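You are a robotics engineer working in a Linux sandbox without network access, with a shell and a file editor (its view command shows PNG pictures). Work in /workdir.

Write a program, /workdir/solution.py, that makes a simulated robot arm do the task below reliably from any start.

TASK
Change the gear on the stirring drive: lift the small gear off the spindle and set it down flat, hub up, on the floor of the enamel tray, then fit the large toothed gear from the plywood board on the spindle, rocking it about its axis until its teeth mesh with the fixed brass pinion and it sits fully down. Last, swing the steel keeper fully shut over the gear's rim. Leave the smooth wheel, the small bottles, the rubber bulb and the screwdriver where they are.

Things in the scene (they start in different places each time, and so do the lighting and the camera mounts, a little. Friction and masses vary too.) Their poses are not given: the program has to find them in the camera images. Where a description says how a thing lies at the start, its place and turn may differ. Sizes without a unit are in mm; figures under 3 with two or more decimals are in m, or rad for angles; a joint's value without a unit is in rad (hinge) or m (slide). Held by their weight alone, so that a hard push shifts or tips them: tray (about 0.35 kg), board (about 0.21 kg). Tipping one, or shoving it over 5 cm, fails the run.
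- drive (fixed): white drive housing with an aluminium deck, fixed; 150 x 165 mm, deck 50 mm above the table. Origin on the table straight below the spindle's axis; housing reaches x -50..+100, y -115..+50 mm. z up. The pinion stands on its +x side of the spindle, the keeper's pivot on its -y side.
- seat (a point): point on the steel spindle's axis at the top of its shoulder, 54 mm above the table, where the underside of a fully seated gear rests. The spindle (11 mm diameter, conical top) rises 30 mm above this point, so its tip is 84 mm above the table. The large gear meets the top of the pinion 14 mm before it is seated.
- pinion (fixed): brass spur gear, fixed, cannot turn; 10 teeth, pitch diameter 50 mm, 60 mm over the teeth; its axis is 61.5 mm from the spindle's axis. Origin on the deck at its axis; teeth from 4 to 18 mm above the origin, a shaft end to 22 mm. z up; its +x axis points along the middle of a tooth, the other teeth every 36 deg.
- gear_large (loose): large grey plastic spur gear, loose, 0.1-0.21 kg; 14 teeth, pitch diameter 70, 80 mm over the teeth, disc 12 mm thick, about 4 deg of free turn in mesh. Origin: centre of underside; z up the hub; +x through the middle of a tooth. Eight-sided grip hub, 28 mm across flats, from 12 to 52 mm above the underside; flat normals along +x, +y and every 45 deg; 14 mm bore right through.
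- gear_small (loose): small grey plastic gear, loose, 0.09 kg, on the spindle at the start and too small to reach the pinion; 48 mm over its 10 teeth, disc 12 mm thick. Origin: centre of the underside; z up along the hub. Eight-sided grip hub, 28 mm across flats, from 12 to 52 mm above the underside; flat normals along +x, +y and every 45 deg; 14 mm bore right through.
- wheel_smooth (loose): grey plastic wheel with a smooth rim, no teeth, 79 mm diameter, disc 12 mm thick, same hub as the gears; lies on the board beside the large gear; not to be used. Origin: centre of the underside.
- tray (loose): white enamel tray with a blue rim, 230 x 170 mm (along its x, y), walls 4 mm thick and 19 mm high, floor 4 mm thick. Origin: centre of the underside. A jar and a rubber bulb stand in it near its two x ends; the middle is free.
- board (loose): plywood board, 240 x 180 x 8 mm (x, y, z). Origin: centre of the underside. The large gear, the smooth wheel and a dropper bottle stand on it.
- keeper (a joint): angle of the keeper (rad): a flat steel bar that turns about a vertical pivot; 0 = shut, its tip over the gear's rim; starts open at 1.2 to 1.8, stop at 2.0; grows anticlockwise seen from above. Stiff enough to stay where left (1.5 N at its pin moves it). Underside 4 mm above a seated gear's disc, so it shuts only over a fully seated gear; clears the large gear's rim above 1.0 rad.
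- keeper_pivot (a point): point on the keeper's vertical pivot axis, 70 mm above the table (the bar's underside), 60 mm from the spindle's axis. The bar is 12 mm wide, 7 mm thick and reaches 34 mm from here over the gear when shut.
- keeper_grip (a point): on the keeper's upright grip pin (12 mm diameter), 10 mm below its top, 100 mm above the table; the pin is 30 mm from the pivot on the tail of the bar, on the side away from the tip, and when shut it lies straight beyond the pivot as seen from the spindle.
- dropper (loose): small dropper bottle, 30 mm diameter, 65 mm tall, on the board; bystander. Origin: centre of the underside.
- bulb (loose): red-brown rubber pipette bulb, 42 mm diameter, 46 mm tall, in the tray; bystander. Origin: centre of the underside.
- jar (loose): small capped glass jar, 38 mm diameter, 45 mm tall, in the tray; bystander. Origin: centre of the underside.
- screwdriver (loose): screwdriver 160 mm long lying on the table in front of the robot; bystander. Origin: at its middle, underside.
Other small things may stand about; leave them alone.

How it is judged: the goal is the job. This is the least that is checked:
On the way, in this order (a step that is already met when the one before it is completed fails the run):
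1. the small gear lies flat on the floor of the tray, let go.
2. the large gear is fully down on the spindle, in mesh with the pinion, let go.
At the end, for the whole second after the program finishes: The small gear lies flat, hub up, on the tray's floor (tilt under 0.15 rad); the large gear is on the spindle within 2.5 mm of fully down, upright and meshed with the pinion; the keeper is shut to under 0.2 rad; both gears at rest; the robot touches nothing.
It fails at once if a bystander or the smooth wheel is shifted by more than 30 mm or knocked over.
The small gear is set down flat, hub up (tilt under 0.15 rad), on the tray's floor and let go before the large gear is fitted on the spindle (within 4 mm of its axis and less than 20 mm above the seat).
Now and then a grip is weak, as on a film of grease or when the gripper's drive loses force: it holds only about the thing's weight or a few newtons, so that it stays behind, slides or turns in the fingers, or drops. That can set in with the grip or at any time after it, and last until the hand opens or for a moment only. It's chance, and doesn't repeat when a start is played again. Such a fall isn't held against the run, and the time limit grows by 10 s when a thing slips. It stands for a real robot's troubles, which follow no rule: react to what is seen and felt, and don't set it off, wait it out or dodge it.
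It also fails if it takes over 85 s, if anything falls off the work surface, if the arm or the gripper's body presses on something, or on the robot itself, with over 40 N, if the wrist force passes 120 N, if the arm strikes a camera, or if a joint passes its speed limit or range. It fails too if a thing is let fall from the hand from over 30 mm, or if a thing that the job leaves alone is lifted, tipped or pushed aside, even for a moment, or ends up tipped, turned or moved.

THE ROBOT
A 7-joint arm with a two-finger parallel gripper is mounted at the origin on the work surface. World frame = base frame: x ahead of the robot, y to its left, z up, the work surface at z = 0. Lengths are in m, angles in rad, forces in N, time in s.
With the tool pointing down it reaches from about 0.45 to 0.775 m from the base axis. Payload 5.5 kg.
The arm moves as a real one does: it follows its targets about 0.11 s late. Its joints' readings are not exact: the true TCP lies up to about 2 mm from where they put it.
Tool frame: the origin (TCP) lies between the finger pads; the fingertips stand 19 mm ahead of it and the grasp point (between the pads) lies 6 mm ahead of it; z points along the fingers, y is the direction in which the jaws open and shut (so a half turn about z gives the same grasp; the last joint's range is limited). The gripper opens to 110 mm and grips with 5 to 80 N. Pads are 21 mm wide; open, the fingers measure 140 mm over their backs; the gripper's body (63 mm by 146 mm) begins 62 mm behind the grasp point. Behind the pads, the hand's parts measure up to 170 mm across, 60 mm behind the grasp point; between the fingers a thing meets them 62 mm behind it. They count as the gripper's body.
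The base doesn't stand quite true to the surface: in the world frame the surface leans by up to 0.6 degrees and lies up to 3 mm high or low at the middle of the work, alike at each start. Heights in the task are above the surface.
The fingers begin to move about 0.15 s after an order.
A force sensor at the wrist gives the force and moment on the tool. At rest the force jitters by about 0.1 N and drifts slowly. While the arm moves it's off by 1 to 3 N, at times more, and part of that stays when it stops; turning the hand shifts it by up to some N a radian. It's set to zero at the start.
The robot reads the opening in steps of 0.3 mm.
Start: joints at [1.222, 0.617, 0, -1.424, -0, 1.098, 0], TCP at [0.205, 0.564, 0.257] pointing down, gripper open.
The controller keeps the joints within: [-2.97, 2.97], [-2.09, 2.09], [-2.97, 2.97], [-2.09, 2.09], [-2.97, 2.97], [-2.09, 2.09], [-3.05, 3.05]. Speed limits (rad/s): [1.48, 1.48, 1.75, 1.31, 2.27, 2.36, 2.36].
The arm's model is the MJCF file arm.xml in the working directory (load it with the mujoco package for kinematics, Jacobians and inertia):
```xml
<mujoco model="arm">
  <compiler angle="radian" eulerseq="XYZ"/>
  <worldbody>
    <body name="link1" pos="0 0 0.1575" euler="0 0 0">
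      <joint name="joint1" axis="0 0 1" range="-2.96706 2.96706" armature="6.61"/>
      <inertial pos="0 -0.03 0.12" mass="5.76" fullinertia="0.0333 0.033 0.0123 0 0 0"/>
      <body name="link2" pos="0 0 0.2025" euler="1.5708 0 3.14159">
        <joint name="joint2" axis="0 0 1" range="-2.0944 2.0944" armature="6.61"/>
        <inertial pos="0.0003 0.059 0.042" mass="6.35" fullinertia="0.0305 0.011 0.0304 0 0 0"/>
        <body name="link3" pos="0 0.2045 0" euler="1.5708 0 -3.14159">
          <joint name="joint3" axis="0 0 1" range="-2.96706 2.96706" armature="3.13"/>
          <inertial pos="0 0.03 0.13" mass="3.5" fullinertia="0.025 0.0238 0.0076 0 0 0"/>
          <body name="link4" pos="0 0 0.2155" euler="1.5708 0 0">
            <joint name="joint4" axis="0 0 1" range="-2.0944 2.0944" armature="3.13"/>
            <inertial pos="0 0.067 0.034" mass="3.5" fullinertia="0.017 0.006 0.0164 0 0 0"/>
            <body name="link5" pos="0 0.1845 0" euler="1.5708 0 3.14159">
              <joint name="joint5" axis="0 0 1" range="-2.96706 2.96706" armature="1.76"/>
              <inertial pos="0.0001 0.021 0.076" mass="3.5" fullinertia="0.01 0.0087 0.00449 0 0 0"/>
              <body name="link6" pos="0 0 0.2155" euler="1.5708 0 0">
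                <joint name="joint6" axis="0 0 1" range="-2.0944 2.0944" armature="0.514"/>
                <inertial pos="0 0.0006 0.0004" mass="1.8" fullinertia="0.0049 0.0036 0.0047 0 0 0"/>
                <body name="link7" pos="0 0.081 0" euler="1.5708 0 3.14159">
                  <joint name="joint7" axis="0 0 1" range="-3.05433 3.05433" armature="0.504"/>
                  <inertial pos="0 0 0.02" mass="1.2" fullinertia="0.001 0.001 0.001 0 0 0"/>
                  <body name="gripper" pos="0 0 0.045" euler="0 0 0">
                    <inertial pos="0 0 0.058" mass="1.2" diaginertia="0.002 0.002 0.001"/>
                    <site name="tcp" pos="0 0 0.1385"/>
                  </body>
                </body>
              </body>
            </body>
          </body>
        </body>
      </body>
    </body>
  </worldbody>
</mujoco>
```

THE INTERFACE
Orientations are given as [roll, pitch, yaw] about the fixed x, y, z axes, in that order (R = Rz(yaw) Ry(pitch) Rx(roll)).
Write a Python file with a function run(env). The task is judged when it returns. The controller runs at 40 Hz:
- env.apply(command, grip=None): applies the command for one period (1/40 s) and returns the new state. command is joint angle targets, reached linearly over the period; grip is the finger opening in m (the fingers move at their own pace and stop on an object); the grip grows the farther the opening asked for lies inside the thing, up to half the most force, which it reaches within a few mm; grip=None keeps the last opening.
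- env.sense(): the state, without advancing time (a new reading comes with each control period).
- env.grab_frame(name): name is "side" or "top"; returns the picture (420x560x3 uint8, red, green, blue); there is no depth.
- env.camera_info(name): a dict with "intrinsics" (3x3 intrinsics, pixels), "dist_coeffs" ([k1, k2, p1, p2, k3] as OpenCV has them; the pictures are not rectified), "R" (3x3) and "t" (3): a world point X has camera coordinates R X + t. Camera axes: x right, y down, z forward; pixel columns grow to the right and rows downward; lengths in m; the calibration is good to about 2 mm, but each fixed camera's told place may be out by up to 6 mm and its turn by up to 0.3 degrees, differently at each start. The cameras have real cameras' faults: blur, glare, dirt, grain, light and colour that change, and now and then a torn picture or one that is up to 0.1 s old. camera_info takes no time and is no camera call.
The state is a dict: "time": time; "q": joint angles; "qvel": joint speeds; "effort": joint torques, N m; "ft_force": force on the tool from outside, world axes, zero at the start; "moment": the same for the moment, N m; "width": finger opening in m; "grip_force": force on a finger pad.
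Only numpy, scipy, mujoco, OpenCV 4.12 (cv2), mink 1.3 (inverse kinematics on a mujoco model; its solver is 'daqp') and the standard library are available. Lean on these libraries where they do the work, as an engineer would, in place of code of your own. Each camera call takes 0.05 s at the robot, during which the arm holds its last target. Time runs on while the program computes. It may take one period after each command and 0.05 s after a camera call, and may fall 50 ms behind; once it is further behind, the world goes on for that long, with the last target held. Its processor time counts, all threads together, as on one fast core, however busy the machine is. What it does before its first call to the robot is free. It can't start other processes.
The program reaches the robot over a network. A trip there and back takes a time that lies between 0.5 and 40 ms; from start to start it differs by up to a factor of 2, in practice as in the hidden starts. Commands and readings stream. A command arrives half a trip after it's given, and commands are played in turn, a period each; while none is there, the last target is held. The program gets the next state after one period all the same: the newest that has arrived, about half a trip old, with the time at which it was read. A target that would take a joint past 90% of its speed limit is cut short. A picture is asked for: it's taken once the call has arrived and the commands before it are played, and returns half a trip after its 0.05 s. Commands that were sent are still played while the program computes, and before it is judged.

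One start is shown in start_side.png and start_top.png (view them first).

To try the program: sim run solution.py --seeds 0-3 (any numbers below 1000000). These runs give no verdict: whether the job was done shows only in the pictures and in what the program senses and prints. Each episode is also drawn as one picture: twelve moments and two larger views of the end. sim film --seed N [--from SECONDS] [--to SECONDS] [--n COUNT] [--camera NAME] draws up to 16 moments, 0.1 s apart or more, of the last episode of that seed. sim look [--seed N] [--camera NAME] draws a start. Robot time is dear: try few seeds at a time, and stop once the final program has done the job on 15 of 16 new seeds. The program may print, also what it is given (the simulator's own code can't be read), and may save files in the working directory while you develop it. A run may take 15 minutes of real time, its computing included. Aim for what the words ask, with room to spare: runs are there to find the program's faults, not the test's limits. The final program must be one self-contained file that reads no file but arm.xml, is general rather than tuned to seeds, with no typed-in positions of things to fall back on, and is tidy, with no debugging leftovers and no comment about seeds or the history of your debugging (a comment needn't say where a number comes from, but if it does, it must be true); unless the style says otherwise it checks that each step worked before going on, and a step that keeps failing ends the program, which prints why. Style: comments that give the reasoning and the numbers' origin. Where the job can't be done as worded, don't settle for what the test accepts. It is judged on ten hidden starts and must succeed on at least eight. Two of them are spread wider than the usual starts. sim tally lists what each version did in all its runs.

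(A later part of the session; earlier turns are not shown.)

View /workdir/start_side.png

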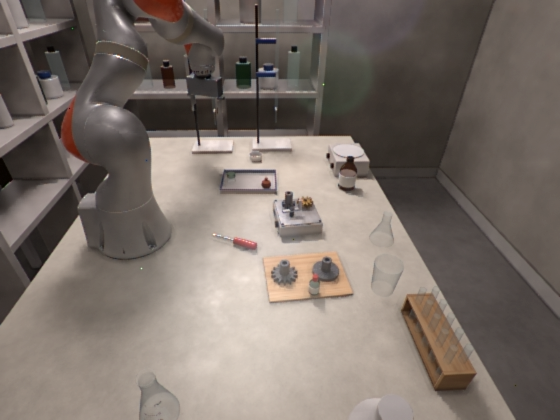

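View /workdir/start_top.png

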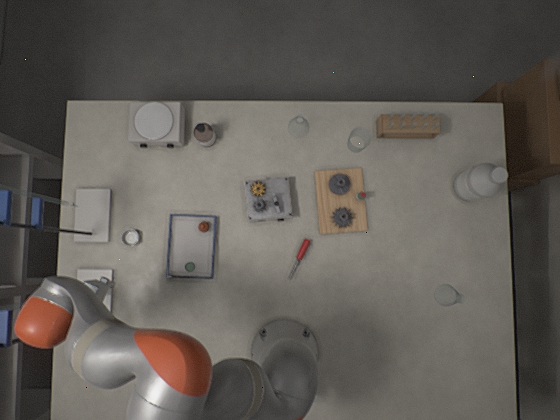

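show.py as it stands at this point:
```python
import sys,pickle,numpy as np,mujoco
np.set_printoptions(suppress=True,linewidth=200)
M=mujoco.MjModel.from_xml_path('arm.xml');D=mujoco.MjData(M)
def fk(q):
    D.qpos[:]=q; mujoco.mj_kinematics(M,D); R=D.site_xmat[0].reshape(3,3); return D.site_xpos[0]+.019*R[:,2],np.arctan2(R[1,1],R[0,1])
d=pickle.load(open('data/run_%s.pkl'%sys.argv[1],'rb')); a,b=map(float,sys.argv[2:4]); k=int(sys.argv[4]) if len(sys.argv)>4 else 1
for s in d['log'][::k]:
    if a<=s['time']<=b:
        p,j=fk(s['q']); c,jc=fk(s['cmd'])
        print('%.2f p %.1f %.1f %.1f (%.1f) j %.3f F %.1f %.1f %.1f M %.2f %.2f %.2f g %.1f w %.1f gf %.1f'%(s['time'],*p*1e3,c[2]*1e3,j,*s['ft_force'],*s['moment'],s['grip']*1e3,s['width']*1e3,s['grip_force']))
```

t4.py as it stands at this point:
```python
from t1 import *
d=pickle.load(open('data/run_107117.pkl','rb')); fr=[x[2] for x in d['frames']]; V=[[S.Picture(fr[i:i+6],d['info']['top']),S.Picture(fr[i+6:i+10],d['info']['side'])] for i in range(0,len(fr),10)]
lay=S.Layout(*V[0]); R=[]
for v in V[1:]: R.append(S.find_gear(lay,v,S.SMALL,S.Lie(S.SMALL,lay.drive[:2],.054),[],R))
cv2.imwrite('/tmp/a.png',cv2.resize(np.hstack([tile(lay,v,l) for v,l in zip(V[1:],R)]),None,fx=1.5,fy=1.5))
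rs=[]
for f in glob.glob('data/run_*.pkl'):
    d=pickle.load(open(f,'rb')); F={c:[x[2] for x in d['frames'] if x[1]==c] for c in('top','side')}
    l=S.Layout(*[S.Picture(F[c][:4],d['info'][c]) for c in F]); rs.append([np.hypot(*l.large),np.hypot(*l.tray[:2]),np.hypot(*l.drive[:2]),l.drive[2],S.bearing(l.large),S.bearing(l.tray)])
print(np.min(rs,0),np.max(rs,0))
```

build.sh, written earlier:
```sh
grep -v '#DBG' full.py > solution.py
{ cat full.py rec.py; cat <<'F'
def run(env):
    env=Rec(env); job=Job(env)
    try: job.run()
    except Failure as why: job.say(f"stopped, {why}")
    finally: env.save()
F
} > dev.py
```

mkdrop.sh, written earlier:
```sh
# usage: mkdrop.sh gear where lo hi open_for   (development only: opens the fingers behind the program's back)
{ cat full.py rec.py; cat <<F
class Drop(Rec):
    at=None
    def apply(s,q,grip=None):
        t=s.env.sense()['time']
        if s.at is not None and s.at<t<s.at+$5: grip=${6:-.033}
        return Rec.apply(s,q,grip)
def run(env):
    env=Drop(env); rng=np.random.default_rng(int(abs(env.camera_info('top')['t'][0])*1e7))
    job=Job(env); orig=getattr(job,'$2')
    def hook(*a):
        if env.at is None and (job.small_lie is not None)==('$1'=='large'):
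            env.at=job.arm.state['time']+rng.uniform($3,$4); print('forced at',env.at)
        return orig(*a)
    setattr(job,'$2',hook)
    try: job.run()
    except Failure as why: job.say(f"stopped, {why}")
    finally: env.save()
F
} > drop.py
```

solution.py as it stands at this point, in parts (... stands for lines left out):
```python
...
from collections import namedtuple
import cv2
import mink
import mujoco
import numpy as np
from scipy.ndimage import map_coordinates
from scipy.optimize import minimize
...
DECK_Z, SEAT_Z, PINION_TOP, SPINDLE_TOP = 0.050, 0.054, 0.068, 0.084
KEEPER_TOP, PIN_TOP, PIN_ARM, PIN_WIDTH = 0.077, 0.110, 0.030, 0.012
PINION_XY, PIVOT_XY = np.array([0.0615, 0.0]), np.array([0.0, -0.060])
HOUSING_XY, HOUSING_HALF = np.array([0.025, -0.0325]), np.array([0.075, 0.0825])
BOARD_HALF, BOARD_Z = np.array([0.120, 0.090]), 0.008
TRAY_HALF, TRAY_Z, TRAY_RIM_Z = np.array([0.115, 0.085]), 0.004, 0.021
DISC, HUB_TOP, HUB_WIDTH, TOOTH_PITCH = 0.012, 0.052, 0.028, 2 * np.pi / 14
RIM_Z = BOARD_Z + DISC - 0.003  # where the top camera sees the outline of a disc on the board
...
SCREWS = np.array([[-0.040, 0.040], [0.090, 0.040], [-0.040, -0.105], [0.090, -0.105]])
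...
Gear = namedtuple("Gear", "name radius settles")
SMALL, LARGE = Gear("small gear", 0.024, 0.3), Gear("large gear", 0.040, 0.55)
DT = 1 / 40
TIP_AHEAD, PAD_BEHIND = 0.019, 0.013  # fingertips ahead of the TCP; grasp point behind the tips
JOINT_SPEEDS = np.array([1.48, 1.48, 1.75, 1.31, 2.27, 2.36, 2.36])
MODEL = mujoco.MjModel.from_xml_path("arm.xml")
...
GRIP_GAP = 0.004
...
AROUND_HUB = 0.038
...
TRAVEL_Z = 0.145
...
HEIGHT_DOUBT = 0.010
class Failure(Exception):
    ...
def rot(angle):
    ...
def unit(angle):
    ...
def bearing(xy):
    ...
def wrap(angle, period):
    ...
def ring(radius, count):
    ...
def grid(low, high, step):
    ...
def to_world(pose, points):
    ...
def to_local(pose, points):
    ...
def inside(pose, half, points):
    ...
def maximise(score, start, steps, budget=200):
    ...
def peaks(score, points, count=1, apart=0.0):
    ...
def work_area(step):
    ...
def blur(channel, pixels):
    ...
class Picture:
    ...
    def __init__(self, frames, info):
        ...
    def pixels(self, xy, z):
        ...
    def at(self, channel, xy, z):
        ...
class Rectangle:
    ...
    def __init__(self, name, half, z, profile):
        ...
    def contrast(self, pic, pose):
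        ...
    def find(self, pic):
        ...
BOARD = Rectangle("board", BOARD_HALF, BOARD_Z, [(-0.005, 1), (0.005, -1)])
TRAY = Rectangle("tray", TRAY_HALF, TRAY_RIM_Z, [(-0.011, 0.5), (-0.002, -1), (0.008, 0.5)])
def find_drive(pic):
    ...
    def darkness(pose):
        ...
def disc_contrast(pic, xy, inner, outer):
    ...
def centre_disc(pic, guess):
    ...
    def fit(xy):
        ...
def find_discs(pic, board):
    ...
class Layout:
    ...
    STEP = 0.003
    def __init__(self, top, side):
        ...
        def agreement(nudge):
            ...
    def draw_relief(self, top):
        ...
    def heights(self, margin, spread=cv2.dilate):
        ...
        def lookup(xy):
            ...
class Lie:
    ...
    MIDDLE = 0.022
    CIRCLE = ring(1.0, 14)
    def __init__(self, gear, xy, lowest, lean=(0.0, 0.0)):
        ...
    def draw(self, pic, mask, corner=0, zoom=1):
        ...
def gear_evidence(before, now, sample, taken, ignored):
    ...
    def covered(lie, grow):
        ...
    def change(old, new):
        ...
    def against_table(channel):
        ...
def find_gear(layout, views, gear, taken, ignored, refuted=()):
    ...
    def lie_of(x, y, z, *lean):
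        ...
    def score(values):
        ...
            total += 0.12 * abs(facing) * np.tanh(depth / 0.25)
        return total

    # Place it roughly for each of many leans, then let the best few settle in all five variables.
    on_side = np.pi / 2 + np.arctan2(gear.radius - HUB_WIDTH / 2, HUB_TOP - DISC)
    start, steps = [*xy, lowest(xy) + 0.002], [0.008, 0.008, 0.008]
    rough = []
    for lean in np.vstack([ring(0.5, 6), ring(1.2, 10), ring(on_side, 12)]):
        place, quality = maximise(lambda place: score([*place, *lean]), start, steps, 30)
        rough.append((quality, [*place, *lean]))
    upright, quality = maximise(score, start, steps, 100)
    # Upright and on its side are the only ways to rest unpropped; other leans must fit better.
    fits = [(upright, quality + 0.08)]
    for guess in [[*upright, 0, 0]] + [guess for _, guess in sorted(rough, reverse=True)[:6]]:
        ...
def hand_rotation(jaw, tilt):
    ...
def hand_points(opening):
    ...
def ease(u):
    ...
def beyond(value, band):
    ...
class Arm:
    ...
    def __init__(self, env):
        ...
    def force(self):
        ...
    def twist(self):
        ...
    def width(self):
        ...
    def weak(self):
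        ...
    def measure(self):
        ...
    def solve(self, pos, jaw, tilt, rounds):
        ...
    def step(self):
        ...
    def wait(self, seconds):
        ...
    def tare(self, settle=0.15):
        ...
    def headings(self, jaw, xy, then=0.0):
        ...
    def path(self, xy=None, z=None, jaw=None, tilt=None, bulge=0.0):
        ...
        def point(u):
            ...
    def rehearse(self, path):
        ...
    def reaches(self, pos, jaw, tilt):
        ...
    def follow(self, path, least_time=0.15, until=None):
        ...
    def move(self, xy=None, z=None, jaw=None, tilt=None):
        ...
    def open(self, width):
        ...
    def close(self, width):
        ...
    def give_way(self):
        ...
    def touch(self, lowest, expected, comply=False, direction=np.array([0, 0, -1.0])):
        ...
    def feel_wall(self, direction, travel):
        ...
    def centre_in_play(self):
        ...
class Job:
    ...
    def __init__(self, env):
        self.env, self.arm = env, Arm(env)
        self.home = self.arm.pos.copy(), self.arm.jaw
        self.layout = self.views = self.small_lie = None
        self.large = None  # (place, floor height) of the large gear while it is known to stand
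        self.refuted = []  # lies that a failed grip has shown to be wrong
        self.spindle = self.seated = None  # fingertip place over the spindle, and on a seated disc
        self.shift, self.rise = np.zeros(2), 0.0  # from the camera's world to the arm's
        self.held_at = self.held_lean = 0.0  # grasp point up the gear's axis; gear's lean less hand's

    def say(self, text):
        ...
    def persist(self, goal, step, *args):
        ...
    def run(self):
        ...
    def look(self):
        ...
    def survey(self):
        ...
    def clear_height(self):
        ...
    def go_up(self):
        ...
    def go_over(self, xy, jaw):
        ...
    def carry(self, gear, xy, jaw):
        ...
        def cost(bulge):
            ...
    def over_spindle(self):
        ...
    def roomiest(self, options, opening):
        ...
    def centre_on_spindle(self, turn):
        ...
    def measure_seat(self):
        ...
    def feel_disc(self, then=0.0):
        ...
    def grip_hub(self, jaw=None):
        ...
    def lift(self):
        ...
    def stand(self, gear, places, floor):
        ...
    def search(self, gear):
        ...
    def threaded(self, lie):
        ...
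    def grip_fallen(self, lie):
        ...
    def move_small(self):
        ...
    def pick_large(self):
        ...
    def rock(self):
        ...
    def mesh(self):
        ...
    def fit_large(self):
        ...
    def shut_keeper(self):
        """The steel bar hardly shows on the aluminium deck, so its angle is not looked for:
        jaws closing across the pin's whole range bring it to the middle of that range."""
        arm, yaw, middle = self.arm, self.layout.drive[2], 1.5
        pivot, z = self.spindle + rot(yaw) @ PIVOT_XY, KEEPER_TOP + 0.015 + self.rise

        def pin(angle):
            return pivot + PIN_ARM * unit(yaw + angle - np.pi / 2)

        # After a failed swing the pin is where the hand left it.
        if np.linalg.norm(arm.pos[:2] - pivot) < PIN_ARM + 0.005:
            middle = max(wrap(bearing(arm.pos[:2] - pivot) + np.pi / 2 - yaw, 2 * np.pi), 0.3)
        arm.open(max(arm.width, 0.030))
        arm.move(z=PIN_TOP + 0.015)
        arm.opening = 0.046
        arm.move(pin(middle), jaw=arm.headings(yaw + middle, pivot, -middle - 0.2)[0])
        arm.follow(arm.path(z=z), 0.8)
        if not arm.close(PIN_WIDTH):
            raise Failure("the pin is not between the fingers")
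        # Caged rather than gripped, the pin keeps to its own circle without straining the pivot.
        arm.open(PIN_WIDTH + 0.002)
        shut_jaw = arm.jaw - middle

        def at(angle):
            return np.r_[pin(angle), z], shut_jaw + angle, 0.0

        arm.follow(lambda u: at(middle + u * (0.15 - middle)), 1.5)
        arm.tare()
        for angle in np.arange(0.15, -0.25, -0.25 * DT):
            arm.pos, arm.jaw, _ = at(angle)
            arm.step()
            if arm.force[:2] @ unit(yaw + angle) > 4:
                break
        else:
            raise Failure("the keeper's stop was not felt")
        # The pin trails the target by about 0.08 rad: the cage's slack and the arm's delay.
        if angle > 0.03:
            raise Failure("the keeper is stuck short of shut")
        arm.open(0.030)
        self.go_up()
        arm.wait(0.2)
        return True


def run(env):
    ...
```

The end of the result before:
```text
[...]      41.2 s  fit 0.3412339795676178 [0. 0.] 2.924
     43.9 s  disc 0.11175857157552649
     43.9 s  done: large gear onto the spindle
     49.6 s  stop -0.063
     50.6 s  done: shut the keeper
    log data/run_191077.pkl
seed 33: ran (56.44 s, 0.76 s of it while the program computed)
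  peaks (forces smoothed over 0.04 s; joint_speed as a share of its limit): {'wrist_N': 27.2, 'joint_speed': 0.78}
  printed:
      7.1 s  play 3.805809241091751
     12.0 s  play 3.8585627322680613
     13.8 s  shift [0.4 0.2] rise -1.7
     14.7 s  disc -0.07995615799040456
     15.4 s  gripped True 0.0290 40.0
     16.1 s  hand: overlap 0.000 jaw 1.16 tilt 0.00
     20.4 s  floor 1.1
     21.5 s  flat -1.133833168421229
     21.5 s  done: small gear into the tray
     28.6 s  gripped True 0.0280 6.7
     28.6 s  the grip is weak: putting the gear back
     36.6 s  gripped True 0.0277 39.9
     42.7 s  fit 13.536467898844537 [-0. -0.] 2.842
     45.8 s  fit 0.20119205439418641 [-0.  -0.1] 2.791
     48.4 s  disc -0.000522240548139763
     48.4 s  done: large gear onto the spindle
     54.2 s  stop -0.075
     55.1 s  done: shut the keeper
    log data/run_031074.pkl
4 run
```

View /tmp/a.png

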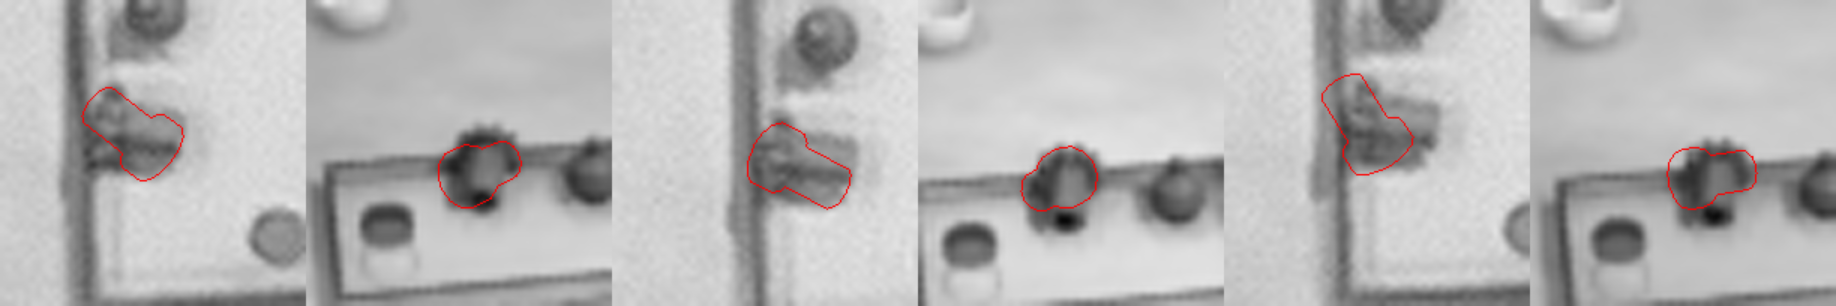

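```bash
cd /workdir; python show.py 223331 5.6 7.8 3; echo; python show.py 100641 0 50 16 | cut -c1-50 | paste - - -; python - <<'E'
import pickle,numpy as np
L=pickle.load(open('/workdir/data/run_100641.pkl','rb'))['log']; t=np.array([s['time'] for s in L]); print(len(L)/40,t[-1],[(round(a,1),round(b,2)) for a,b in zip(t,np.diff(t)) if b>.06])
E
```

```text
5.65 p 635.1 36.1 89.0 (89.0) j -0.033 F -15.0 -1.2 12.2 M -0.05 3.00 -0.06 g 30.3 w 33.0 gf 7.1
5.72 p 634.4 36.1 89.0 (89.0) j -0.033 F -17.3 -1.6 14.8 M -0.05 3.51 -0.07 g 30.3 w 31.2 gf 8.4
5.80 p 633.9 36.1 89.0 (89.0) j -0.033 F -11.7 -1.4 10.3 M -0.05 2.33 -0.04 g 30.3 w 30.6 gf 5.6
5.88 p 633.5 36.1 89.0 (89.0) j -0.033 F -6.2 -1.5 5.1 M -0.03 1.11 -0.03 g 30.3 w 30.4 gf 2.6
5.95 p 633.1 36.1 89.0 (89.0) j -0.033 F -2.9 -1.5 1.8 M -0.02 0.40 -0.01 g 29.6 w 30.4 gf 0.9
6.03 p 632.9 36.1 89.0 (89.0) j -0.033 F -1.5 -1.6 0.5 M -0.02 0.13 -0.01 g 27.5 w 30.4 gf 0.3
6.10 p 632.8 36.1 89.0 (89.0) j -0.033 F -1.4 -1.4 0.2 M -0.01 0.15 -0.00 g 25.4 w 30.1 gf 0.3
6.17 p 632.5 36.2 89.0 (89.0) j -0.033 F -7.4 -1.5 5.4 M -0.03 1.35 -0.04 g 24.0 w 28.5 gf 4.7
6.25 p 632.4 36.2 89.0 (89.0) j -0.033 F -5.1 -1.3 4.3 M 0.02 0.95 -0.02 g 24.0 w 27.7 gf 40.0
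6.33 p 632.3 36.2 89.0 (89.0) j -0.033 F -3.0 -1.3 2.7 M 0.02 0.46 -0.02 g 22.6 w 27.7 gf 40.0
6.40 p 632.1 36.2 89.0 (89.0) j -0.033 F -2.6 -1.3 0.1 M 0.01 0.39 -0.01 g 20.5 w 28.0 gf 9.5
6.47 p 632.0 36.2 89.0 (89.0) j -0.033 F -1.8 -1.2 -0.2 M 0.01 0.18 -0.01 g 19.8 w 28.0 gf 2.1
6.55 p 632.0 36.2 89.0 (89.0) j -0.033 F -1.6 -1.2 -0.1 M 0.01 0.15 -0.01 g 19.8 w 28.0 gf 1.9
6.62 p 632.0 36.2 89.0 (89.0) j -0.033 F -1.8 -1.3 -0.2 M 0.00 0.17 -0.01 g 19.8 w 28.0 gf 1.9
6.70 p 632.2 36.2 89.0 (89.0) j -0.033 F -2.9 -1.4 0.0 M 0.00 0.39 -0.01 g 19.8 w 28.0 gf 1.9
6.78 p 632.7 36.1 89.0 (89.0) j -0.033 F -3.3 -1.2 0.1 M 0.01 0.51 0.00 g 19.8 w 28.2 gf 1.9
6.85 p 633.2 36.1 88.9 (89.0) j -0.033 F -3.7 -1.4 0.3 M 0.02 0.56 0.00 g 19.8 w 28.5 gf 1.9
6.92 p 633.8 36.1 88.9 (89.0) j -0.033 F -3.9 -1.6 0.2 M 0.01 0.58 -0.01 g 19.8 w 28.8 gf 1.9
7.00 p 634.4 36.1 88.9 (89.0) j -0.033 F -4.2 -1.2 0.5 M 0.02 0.63 -0.02 g 19.8 w 29.3 gf 1.9
7.08 p 635.0 36.1 88.9 (89.0) j -0.033 F -4.0 -1.3 0.4 M 0.02 0.67 -0.02 g 19.8 w 29.6 gf 1.9
7.15 p 635.1 36.1 88.9 (89.0) j -0.033 F -8.7 -1.1 3.4 M 0.04 1.79 -0.02 g 19.8 w 28.5 gf 39.4
7.22 p 634.8 36.1 88.9 (89.0) j -0.033 F -2.2 -1.4 0.2 M 0.02 0.31 -0.02 g 19.8 w 28.5 gf 39.1
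7.30 p 634.4 36.1 89.0 (89.0) j -0.033 F -0.8 -1.5 -0.5 M -0.02 -0.01 -0.01 g 19.8 w 28.5 gf 39.0
7.38 p 633.8 36.1 89.0 (89.0) j -0.033 F -0.8 -1.3 -0.3 M -0.02 -0.05 -0.01 g 19.8 w 28.5 gf 39.0
7.45 p 633.3 36.1 89.0 (89.0) j -0.033 F 1.7 -1.5 -1.0 M -0.04 -0.60 0.00 g 19.8 w 28.5 gf 38.8
7.53 p 632.9 36.1 89.1 (89.0) j -0.033 F 4.9 -1.6 -2.2 M -0.09 -1.35 0.01 g 19.8 w 28.5 gf 38.5
7.60 p 632.8 36.1 89.2 (89.0) j -0.033 F 4.0 -1.7 -1.8 M -0.08 -1.17 0.00 g 19.8 w 28.5 gf 38.6
7.67 p 633.3 36.1 89.1 (89.0) j -0.033 F 0.1 -1.7 -0.3 M -0.02 -0.15 -0.01 g 19.8 w 28.5 gf 38.9
7.75 p 633.7 36.1 89.0 (89.0) j -0.033 F -0.8 -1.4 -0.5 M -0.02 0.00 -0.01 g 78.0 w 28.5 gf 39.0

0.03 p 205.1 563.9 237.5 (237.5) j 2.793 F -0.0 0.	1.64 p 236.9 553.5 233.3 (228.7) j 2.668 F -2.2 -0	2.04 p 410.0 456.4 208.2 (199.0) j 1.942 F -1.4 2.
2.44 p 583.1 236.7 173.5 (165.0) j 0.938 F 4.1 0.7	2.84 p 639.0 41.2 148.9 (145.9) j 0.227 F 1.8 -3.4	3.24 p 642.3 8.9 122.5 (103.0) j 0.114 F 1.6 -0.3 
3.64 p 642.0 8.9 89.1 (89.0) j 0.113 F 1.0 -0.8 -0	4.04 p 642.0 8.9 89.0 (89.0) j 0.114 F 0.9 -0.9 -0	4.44 p 642.0 8.9 89.0 (89.0) j 0.114 F 1.0 -0.9 -0
4.84 p 642.0 8.9 89.0 (89.0) j 0.114 F 0.9 -0.9 -0	5.24 p 642.0 8.9 89.0 (89.0) j 0.113 F 1.2 -1.0 0.	5.64 p 643.7 9.0 89.5 (89.0) j 0.114 F 5.0 -1.1 8.
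6.04 p 644.0 9.1 89.5 (89.0) j 0.113 F 0.6 -1.1 11	6.44 p 645.9 9.3 89.5 (89.0) j 0.113 F -2.3 -0.9 1	6.84 p 646.5 9.3 89.5 (89.0) j 0.113 F 3.8 -1.1 9.
7.24 p 643.7 9.0 89.5 (89.0) j 0.113 F 7.7 -0.7 5.	7.64 p 645.4 9.3 89.0 (89.0) j 0.114 F 0.9 -0.7 -0	8.04 p 645.5 9.3 89.0 (89.0) j 0.224 F 0.8 -1.1 0.
8.44 p 645.4 9.3 89.0 (89.0) j 0.817 F 0.9 0.5 0.4	8.84 p 645.4 9.3 89.0 (89.0) j 1.479 F 1.0 -0.1 -0	9.24 p 645.5 9.3 89.0 (89.0) j 1.683 F 0.9 0.2 0.1
9.64 p 645.4 9.3 89.0 (89.0) j 1.684 F 0.6 -0.0 0.	10.04 p 645.4 9.3 89.0 (89.0) j 1.684 F 0.6 0.3 -0	10.44 p 645.4 9.3 89.0 (89.0) j 1.684 F 0.7 0.1 -0
10.84 p 645.4 9.3 89.0 (89.0) j 1.684 F 0.8 0.0 -0	11.24 p 645.4 9.8 89.0 (89.0) j 1.684 F 0.8 0.0 -0	11.64 p 645.4 9.6 89.0 (89.0) j 1.684 F 0.7 0.6 0.
12.04 p 645.7 7.0 89.0 (89.0) j 1.685 F -0.1 7.2 1	12.44 p 645.5 8.9 89.0 (88.6) j 1.684 F 0.7 -0.0 -	12.84 p 645.4 8.9 76.1 (76.0) j 1.684 F 0.6 0.2 -0
13.24 p 645.5 8.9 70.8 (69.4) j 1.684 F 0.5 0.0 -0	13.64 p 645.5 8.9 66.2 (65.0) j 1.684 F 0.7 0.1 -0	14.04 p 645.6 8.9 63.8 (63.7) j 1.684 F 0.4 0.0 3.
14.44 p 645.5 8.9 65.7 (65.7) j 1.684 F 0.8 0.0 -0	14.84 p 645.7 8.9 63.7 (63.7) j 1.684 F -1.1 0.6 9	15.24 p 645.5 8.9 67.6 (67.7) j 1.684 F 0.9 0.2 -0
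15.64 p 645.5 8.9 67.7 (67.7) j 1.684 F 0.9 0.2 0.	16.04 p 645.4 8.9 102.8 (122.8) j 1.684 F -0.9 0.8	16.44 p 645.6 5.4 144.7 (145.0) j 1.686 F 0.2 2.3 
16.84 p 638.6 -91.1 144.9 (145.0) j 1.720 F 1.2 0.	17.24 p 595.0 -247.4 145.0 (145.0) j 1.776 F -0.6 	17.64 p 552.8 -330.2 145.0 (143.8) j 1.808 F -0.3 
18.04 p 551.4 -332.8 98.6 (78.1) j 1.810 F 0.4 0.1	18.44 p 551.1 -332.7 59.8 (59.7) j 1.810 F 0.6 0.2	18.84 p 551.2 -332.7 54.3 (52.0) j 1.810 F 0.3 -0.
19.24 p 551.2 -332.7 45.6 (43.2) j 1.810 F 0.5 0.1	19.64 p 551.2 -332.7 36.7 (34.4) j 1.810 F 0.7 0.4	20.04 p 551.2 -332.7 28.0 (25.6) j 1.810 F 0.5 -0.
20.44 p 551.2 -332.7 22.4 (21.2) j 1.810 F 0.8 0.3	20.84 p 551.3 -332.8 21.1 (21.0) j 1.810 F 0.9 0.1	21.24 p 551.2 -332.8 19.4 (18.3) j 1.810 F 0.6 0.1
21.64 p 551.3 -332.8 17.4 (19.1) j 1.810 F 0.3 0.4	22.04 p 551.4 -332.8 86.7 (117.4) j 1.810 F 1.9 -0	22.44 p 553.5 -327.5 144.8 (145.0) j 1.801 F -0.8 
22.84 p 586.1 -220.3 145.0 (145.0) j 1.646 F 1.5 -	23.24 p 592.7 -7.5 145.0 (145.0) j 1.339 F 2.9 1.6	23.64 p 518.0 201.2 145.0 (145.0) j 1.000 F 1.1 2.
24.04 p 424.8 316.3 145.0 (145.0) j 0.762 F -0.1 0	24.44 p 399.4 338.8 133.3 (111.9) j 0.704 F 1.6 0.	24.84 p 398.9 338.6 39.7 (29.7) j 0.704 F 1.3 -1.8
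25.24 p 399.0 338.7 29.7 (29.7) j 0.704 F 1.5 -0.4	25.64 p 399.0 338.7 29.8 (29.7) j 0.704 F 1.4 -0.7	26.04 p 399.0 338.7 29.7 (29.7) j 0.704 F 1.3 -0.4
26.44 p 399.0 338.7 29.7 (29.7) j 0.838 F 1.4 -0.8	26.84 p 399.0 338.7 29.7 (29.7) j 1.454 F 0.9 0.2 	27.24 p 399.0 338.7 29.7 (29.7) j 2.099 F 0.1 0.8 
27.64 p 399.0 338.7 29.7 (29.7) j 2.274 F 0.3 0.2 	28.04 p 399.0 338.7 24.0 (22.6) j 2.275 F 0.3 -0.1	28.44 p 399.0 338.7 19.4 (18.2) j 2.275 F 0.4 0.5 
28.84 p 399.0 338.7 16.2 (16.1) j 2.274 F -3.5 -2.	29.24 p 399.1 338.7 20.1 (20.1) j 2.275 F 0.1 0.3 	29.64 p 399.0 338.7 20.1 (20.1) j 2.275 F 0.4 -0.0
30.04 p 398.9 338.5 22.1 (30.7) j 2.275 F 0.1 0.5 	30.44 p 399.1 338.7 92.9 (117.3) j 2.275 F 1.8 -0.	30.84 p 400.6 337.8 144.6 (145.0) j 2.264 F -1.9 0
31.24 p 467.0 289.9 144.9 (145.0) j 1.809 F -1.7 0	31.64 p 577.8 161.3 145.0 (145.0) j 0.923 F 1.3 0.	32.04 p 638.3 31.9 144.9 (145.0) j 0.229 F 2.3 -2.
32.44 p 645.4 8.9 144.9 (143.9) j 0.114 F 0.8 -0.6	32.84 p 645.5 8.9 137.4 (135.1) j 0.114 F 1.2 -0.6	33.24 p 645.4 8.9 128.6 (126.3) j 0.114 F 1.5 -0.4
33.64 p 645.4 8.9 119.8 (117.5) j 0.114 F 1.1 -0.5	34.04 p 645.4 8.9 111.0 (108.7) j 0.113 F 1.2 -0.7	34.44 p 645.4 8.9 102.2 (99.9) j 0.113 F 0.8 -1.0 
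34.84 p 645.4 8.9 96.3 (95.2) j 0.113 F 0.8 -0.7 -	35.24 p 645.4 8.9 91.9 (90.8) j 0.113 F 1.0 -0.6 -	35.64 p 645.5 8.9 87.6 (86.4) j 0.114 F 1.0 -0.8 -
36.04 p 645.4 8.9 83.1 (82.0) j 0.113 F 0.9 -0.7 -	36.44 p 645.7 8.9 81.6 (81.4) j 0.113 F 1.9 -0.8 2	36.84 p 645.7 8.7 81.3 (81.1) j 0.156 F 1.1 -2.6 5
37.24 p 645.7 8.8 81.1 (80.8) j 0.239 F 1.7 -1.7 3	37.64 p 645.8 9.1 81.0 (80.7) j 0.167 F 0.3 1.3 9.	38.04 p 645.9 9.3 81.3 (81.0) j 0.079 F 1.9 1.3 7.
38.44 p 645.8 9.4 81.2 (80.9) j -0.009 F 2.0 0.4 4	38.84 p 645.5 9.3 80.5 (79.7) j -0.089 F 1.2 -1.0 	39.24 p 645.4 9.2 76.4 (75.3) j -0.080 F 0.9 -1.3 
39.64 p 645.4 9.2 72.0 (70.9) j -0.080 F 1.1 -1.4 	40.04 p 645.5 9.2 67.8 (67.9) j -0.080 F -1.8 0.3 	40.44 p 645.5 9.3 67.9 (67.9) j -0.080 F 1.0 -0.8 
40.84 p 645.5 9.2 68.1 (68.2) j 0.066 F 1.5 -0.4 0	41.24 p 645.5 9.1 68.8 (69.0) j 0.673 F 0.3 -0.5 -	41.64 p 645.5 9.0 69.6 (69.7) j 1.368 F 0.7 0.0 -0
42.04 p 645.5 8.9 69.9 (69.9) j 1.678 F 1.0 0.6 -0	42.44 p 645.5 8.9 68.4 (67.2) j 1.684 F 1.0 0.6 -0	42.84 p 645.5 8.9 64.0 (62.8) j 1.684 F 0.4 -0.1 1
43.24 p 645.2 8.9 71.6 (89.1) j 1.684 F 1.3 0.5 -3	43.64 p 647.3 6.8 124.5 (125.0) j 1.682 F 0.2 2.6 	44.04 p 680.2 -46.1 125.0 (124.7) j 1.617 F 2.8 -2
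44.44 p 682.3 -49.5 111.2 (103.9) j 1.614 F 0.6 0.	44.84 p 682.2 -49.4 90.5 (89.7) j 1.614 F 0.9 0.5 	45.24 p 682.2 -49.5 89.7 (89.7) j 1.614 F 1.0 0.2 
45.64 p 682.4 -49.2 89.8 (89.7) j 1.614 F 2.5 2.5 	46.04 p 682.4 -49.3 89.8 (89.7) j 1.614 F 2.9 2.5 	46.44 p 682.2 -52.0 89.7 (89.7) j 1.523 F 0.3 1.5 
46.84 p 678.9 -64.5 89.8 (89.7) j 1.087 F 1.9 1.3 	47.24 p 668.1 -76.1 89.8 (89.7) j 0.553 F 1.4 1.5 	47.64 p 660.5 -79.5 89.8 (89.7) j 0.274 F 2.6 0.6 
48.04 p 659.7 -79.7 89.8 (89.7) j 0.245 F 2.4 0.7 	48.44 p 656.8 -80.3 89.8 (89.7) j 0.147 F 2.5 0.8 	48.84 p 654.7 -80.3 89.9 (89.7) j 0.056 F 12.3 3.5
49.24 p 653.6 -80.6 99.9 (117.4) j 0.051 F 1.7 -0.	49.64 p 653.9 -80.7 144.7 (145.0) j 0.051 F 1.2 -0	
48.45 49.6667 [(np.float64(0.1), np.float64(1.24))]
```

```bash
cd /workdir; cat > ed5.py <<'E'
s=open('full.py').read()
def rep(a,b):
    global s
    assert s.count(a)==1,(s.count(a),a); s=s.replace(a,b)
rep("ring(on_side, 12)]","ring(on_side, 12), ring(on_side + 0.4, 10)]")
rep("arm, yaw, middle = self.arm, self.layout.drive[2], 1.5","arm, yaw, middle = self.arm, self.layout.drive[2], self.keeper")
a=s.index("        # After a failed swing the pin"); b=s.index("        # Caged rather")
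s=s[:a]+'''        arm.open(max(arm.width, 0.030))
        arm.move(z=PIN_TOP + 0.008 + self.rise)
        arm.opening = 0.046  # takes in 0.55 rad either way
        arm.move(pin(middle), jaw=arm.headings(yaw + middle, pivot, -middle - 0.2)[0])
        arm.tare(0.1)
        if arm.touch(z, z) is not None or not arm.close(PIN_WIDTH):
            self.keeper = max(middle - 0.5, 0.3)  # a falling gear may have knocked it round
            raise Failure("the pin is not between the fingers")
        self.keeper = 0.3  # where to feel for it again if the swing falls short
'''+s[b:]
rep("        self.refuted = []","        self.keeper = 1.5  # the middle of the angles that the keeper may have\n        self.refuted = []")
open('full.py','w').write(s)
E
python ed5.py; sh build.sh; python t4.py | head -3
F='drawn\|done: [sf]e\|nudge\|shift\|^    fits\|play\|printed\|hand:'
sh mkdrop.sh large mesh 0.1 1.8 0.25; sim run drop.py --seeds 34-35 | grep -v "$F" | awk '!($1+0>0 && $1+0<26)'
sh mkdrop.sh large carry 0.1 0.5 0.08 .0295; sim run drop.py --seeds 36-37 | grep -v "$F" | awk '!($1+0>0 && $1+0<26)'
sh mkdrop.sh large lift 0.0 0.05 0.9 .031; sim run drop.py --seeds 38 | grep -v "$F" | awk '!($1+0>0 && $1+0<26)'
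sh mkdrop.sh small carry 0.1 0.5 0.08 .0295; sim run drop.py --seeds 39 | grep -v "$F"
```

```text
fits [(0.92, 0), (0.85, 0.0), (1.23, 1.22), (1.21, 1.95), (1.26, 1.82), (1.21, 1.95), (1.26, 1.82), (1.23, 1.22), (1.11, 1.86), (1.19, 1.82), (1.11, 1.19)] [0.49  0.277 0.    1.123 1.427]
fits [(1.12, 0), (1.04, 0.0), (1.28, 1.26), (1.17, 1.2), (1.16, 2.19), (1.2, 1.82), (1.17, 1.87), (1.25, 1.82), (1.22, 1.59), (1.24, 1.82), (1.15, 1.84), (1.23, 1.82)] [ 0.487  0.277  0.018 -0.607 -1.109]
fits [(1.12, 0), (1.04, 0.05), (1.23, 1.84), (1.3, 1.82), (1.24, 2.17), (1.22, 1.82), (1.19, 1.2), (1.23, 1.6), (1.27, 1.82), (1.23, 2.07), (1.22, 1.82), (1.19, 0.59)] [0.49  0.288 0.    1.593 0.871]
seed 34: ran (50.03 s, 0.61 s of it while the program computed)
  peaks (forces smoothed over 0.04 s; joint_speed as a share of its limit): {'wrist_N': 45.33, 'joint_speed': 0.79}
     30.3 s  gripped True 0.0277 40.0
    forced at 34.30687963408738
     35.6 s  fit 33.79210774077875 [-4.2 -0.3] 0.184
     41.4 s  disc -0.010984076377437701
     41.4 s  done: large gear onto the spindle
     47.8 s  stop -0.088
     48.7 s  done: shut the keeper
    log data/run_165136.pkl
seed 35: ran (53.49 s, 0.6 s of it while the program computed)
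  peaks (forces smoothed over 0.04 s; joint_speed as a share of its limit): {'wrist_N': 25.97, 'joint_speed': 0.79}
     29.2 s  gripped True 0.0290 40.0
    forced at 32.41362266852276
     32.9 s  large gear onto the spindle: the gear slipped out of the fingers
     37.3 s  disc 8.335670236100725
     39.4 s  gripped True 0.0285 40.0
     39.7 s  fit 8.233175015958688 [-0.  0.] 3.683
     40.7 s  fit 8.29836678578376 [ 0.  -0.8] 3.772
     41.3 s  fit 8.290003902133316 [ 0.  -1.1] 3.796
     44.9 s  disc 0.10073804230763261
     44.9 s  done: large gear onto the spindle
     51.3 s  stop -0.094
     52.2 s  done: shut the keeper
    log data/run_156133.pkl
seed 36: ran (61.05 s, 1.18 s of it while the program computed)
  peaks (forces smoothed over 0.04 s; joint_speed as a share of its limit): {'wrist_N': 29.61, 'joint_speed': 0.79}
     30.2 s  gripped True 0.0277 29.1
    forced at 31.491245142410293
     31.8 s  large gear onto the spindle: the gear slipped out of the fingers
     34.0 s  the large gear is at [0.577 0.062 0.   ], leaning 0.00 rad
     42.2 s  gripped True 0.0290 40.0
     49.7 s  fit 0.08846867367777456 [-0.  0.] 3.028
     52.4 s  disc -0.0519336776294288
     52.4 s  done: large gear onto the spindle
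     58.8 s  stop -0.081
     59.7 s  done: shut the keeper
    log data/run_286053.pkl
seed 37: ran (49.01 s, 0.62 s of it while the program computed)
  peaks (forces smoothed over 0.04 s; joint_speed as a share of its limit): {'wrist_N': 32.88, 'joint_speed': 0.79}
     29.2 s  gripped True 0.0290 40.0
    forced at 30.286123403571384
     35.8 s  fit 14.058417376463725 [-0.  0.] 0.245
     37.8 s  fit 0.3291866115556208 [-0.  0.] 0.299
     40.4 s  disc 0.10508198139647096
     40.4 s  done: large gear onto the spindle
     46.8 s  stop -0.088
     47.7 s  done: shut the keeper
    log data/run_294354.pkl
seed 38: ran (63.08 s, 0.68 s of it while the program computed)
  peaks (forces smoothed over 0.04 s; joint_speed as a share of its limit): {'wrist_N': 64.29, 'joint_speed': 0.78}
     32.9 s  gripped True 0.0280 39.9
    forced at 32.89566016099494
     33.1 s  the grip is weak: putting the gear back
     41.5 s  gripped True 0.0277 33.1
     48.2 s  fit 9.534994086430146 [-0.  0.] 0.162
     51.9 s  fit -3.799582792086906 [-0.   0.1] -0.015
     54.4 s  disc 0.096514288252747
     54.4 s  done: large gear onto the spindle
     60.8 s  stop -0.094
     61.7 s  done: shut the keeper
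    log data/run_133986.pkl
seed 39: ran (49.7 s, 0.53 s of it while the program computed)
  peaks (forces smoothed over 0.04 s; joint_speed as a share of its limit): {'wrist_N': 22.0, 'joint_speed': 0.79}
     14.6 s  disc -0.03665786052109432
     15.3 s  gripped True 0.0285 40.0
    forced at 16.28028315304505
     20.9 s  floor -2.7
     21.7 s  flat -2.4123854286537543
     21.7 s  done: small gear into the tray
     29.1 s  gripped True 0.0277 39.9
     35.2 s  fit 13.508910880289147 [0. 0.] 2.916
     38.3 s  fit 0.39066764424926237 [-0.  -0.1] 2.887
     41.0 s  disc 0.16437849458501852
     41.0 s  done: large gear onto the spindle
     47.4 s  stop -0.106
     48.4 s  done: shut the keeper
    log data/run_064243.pkl
1 run
```

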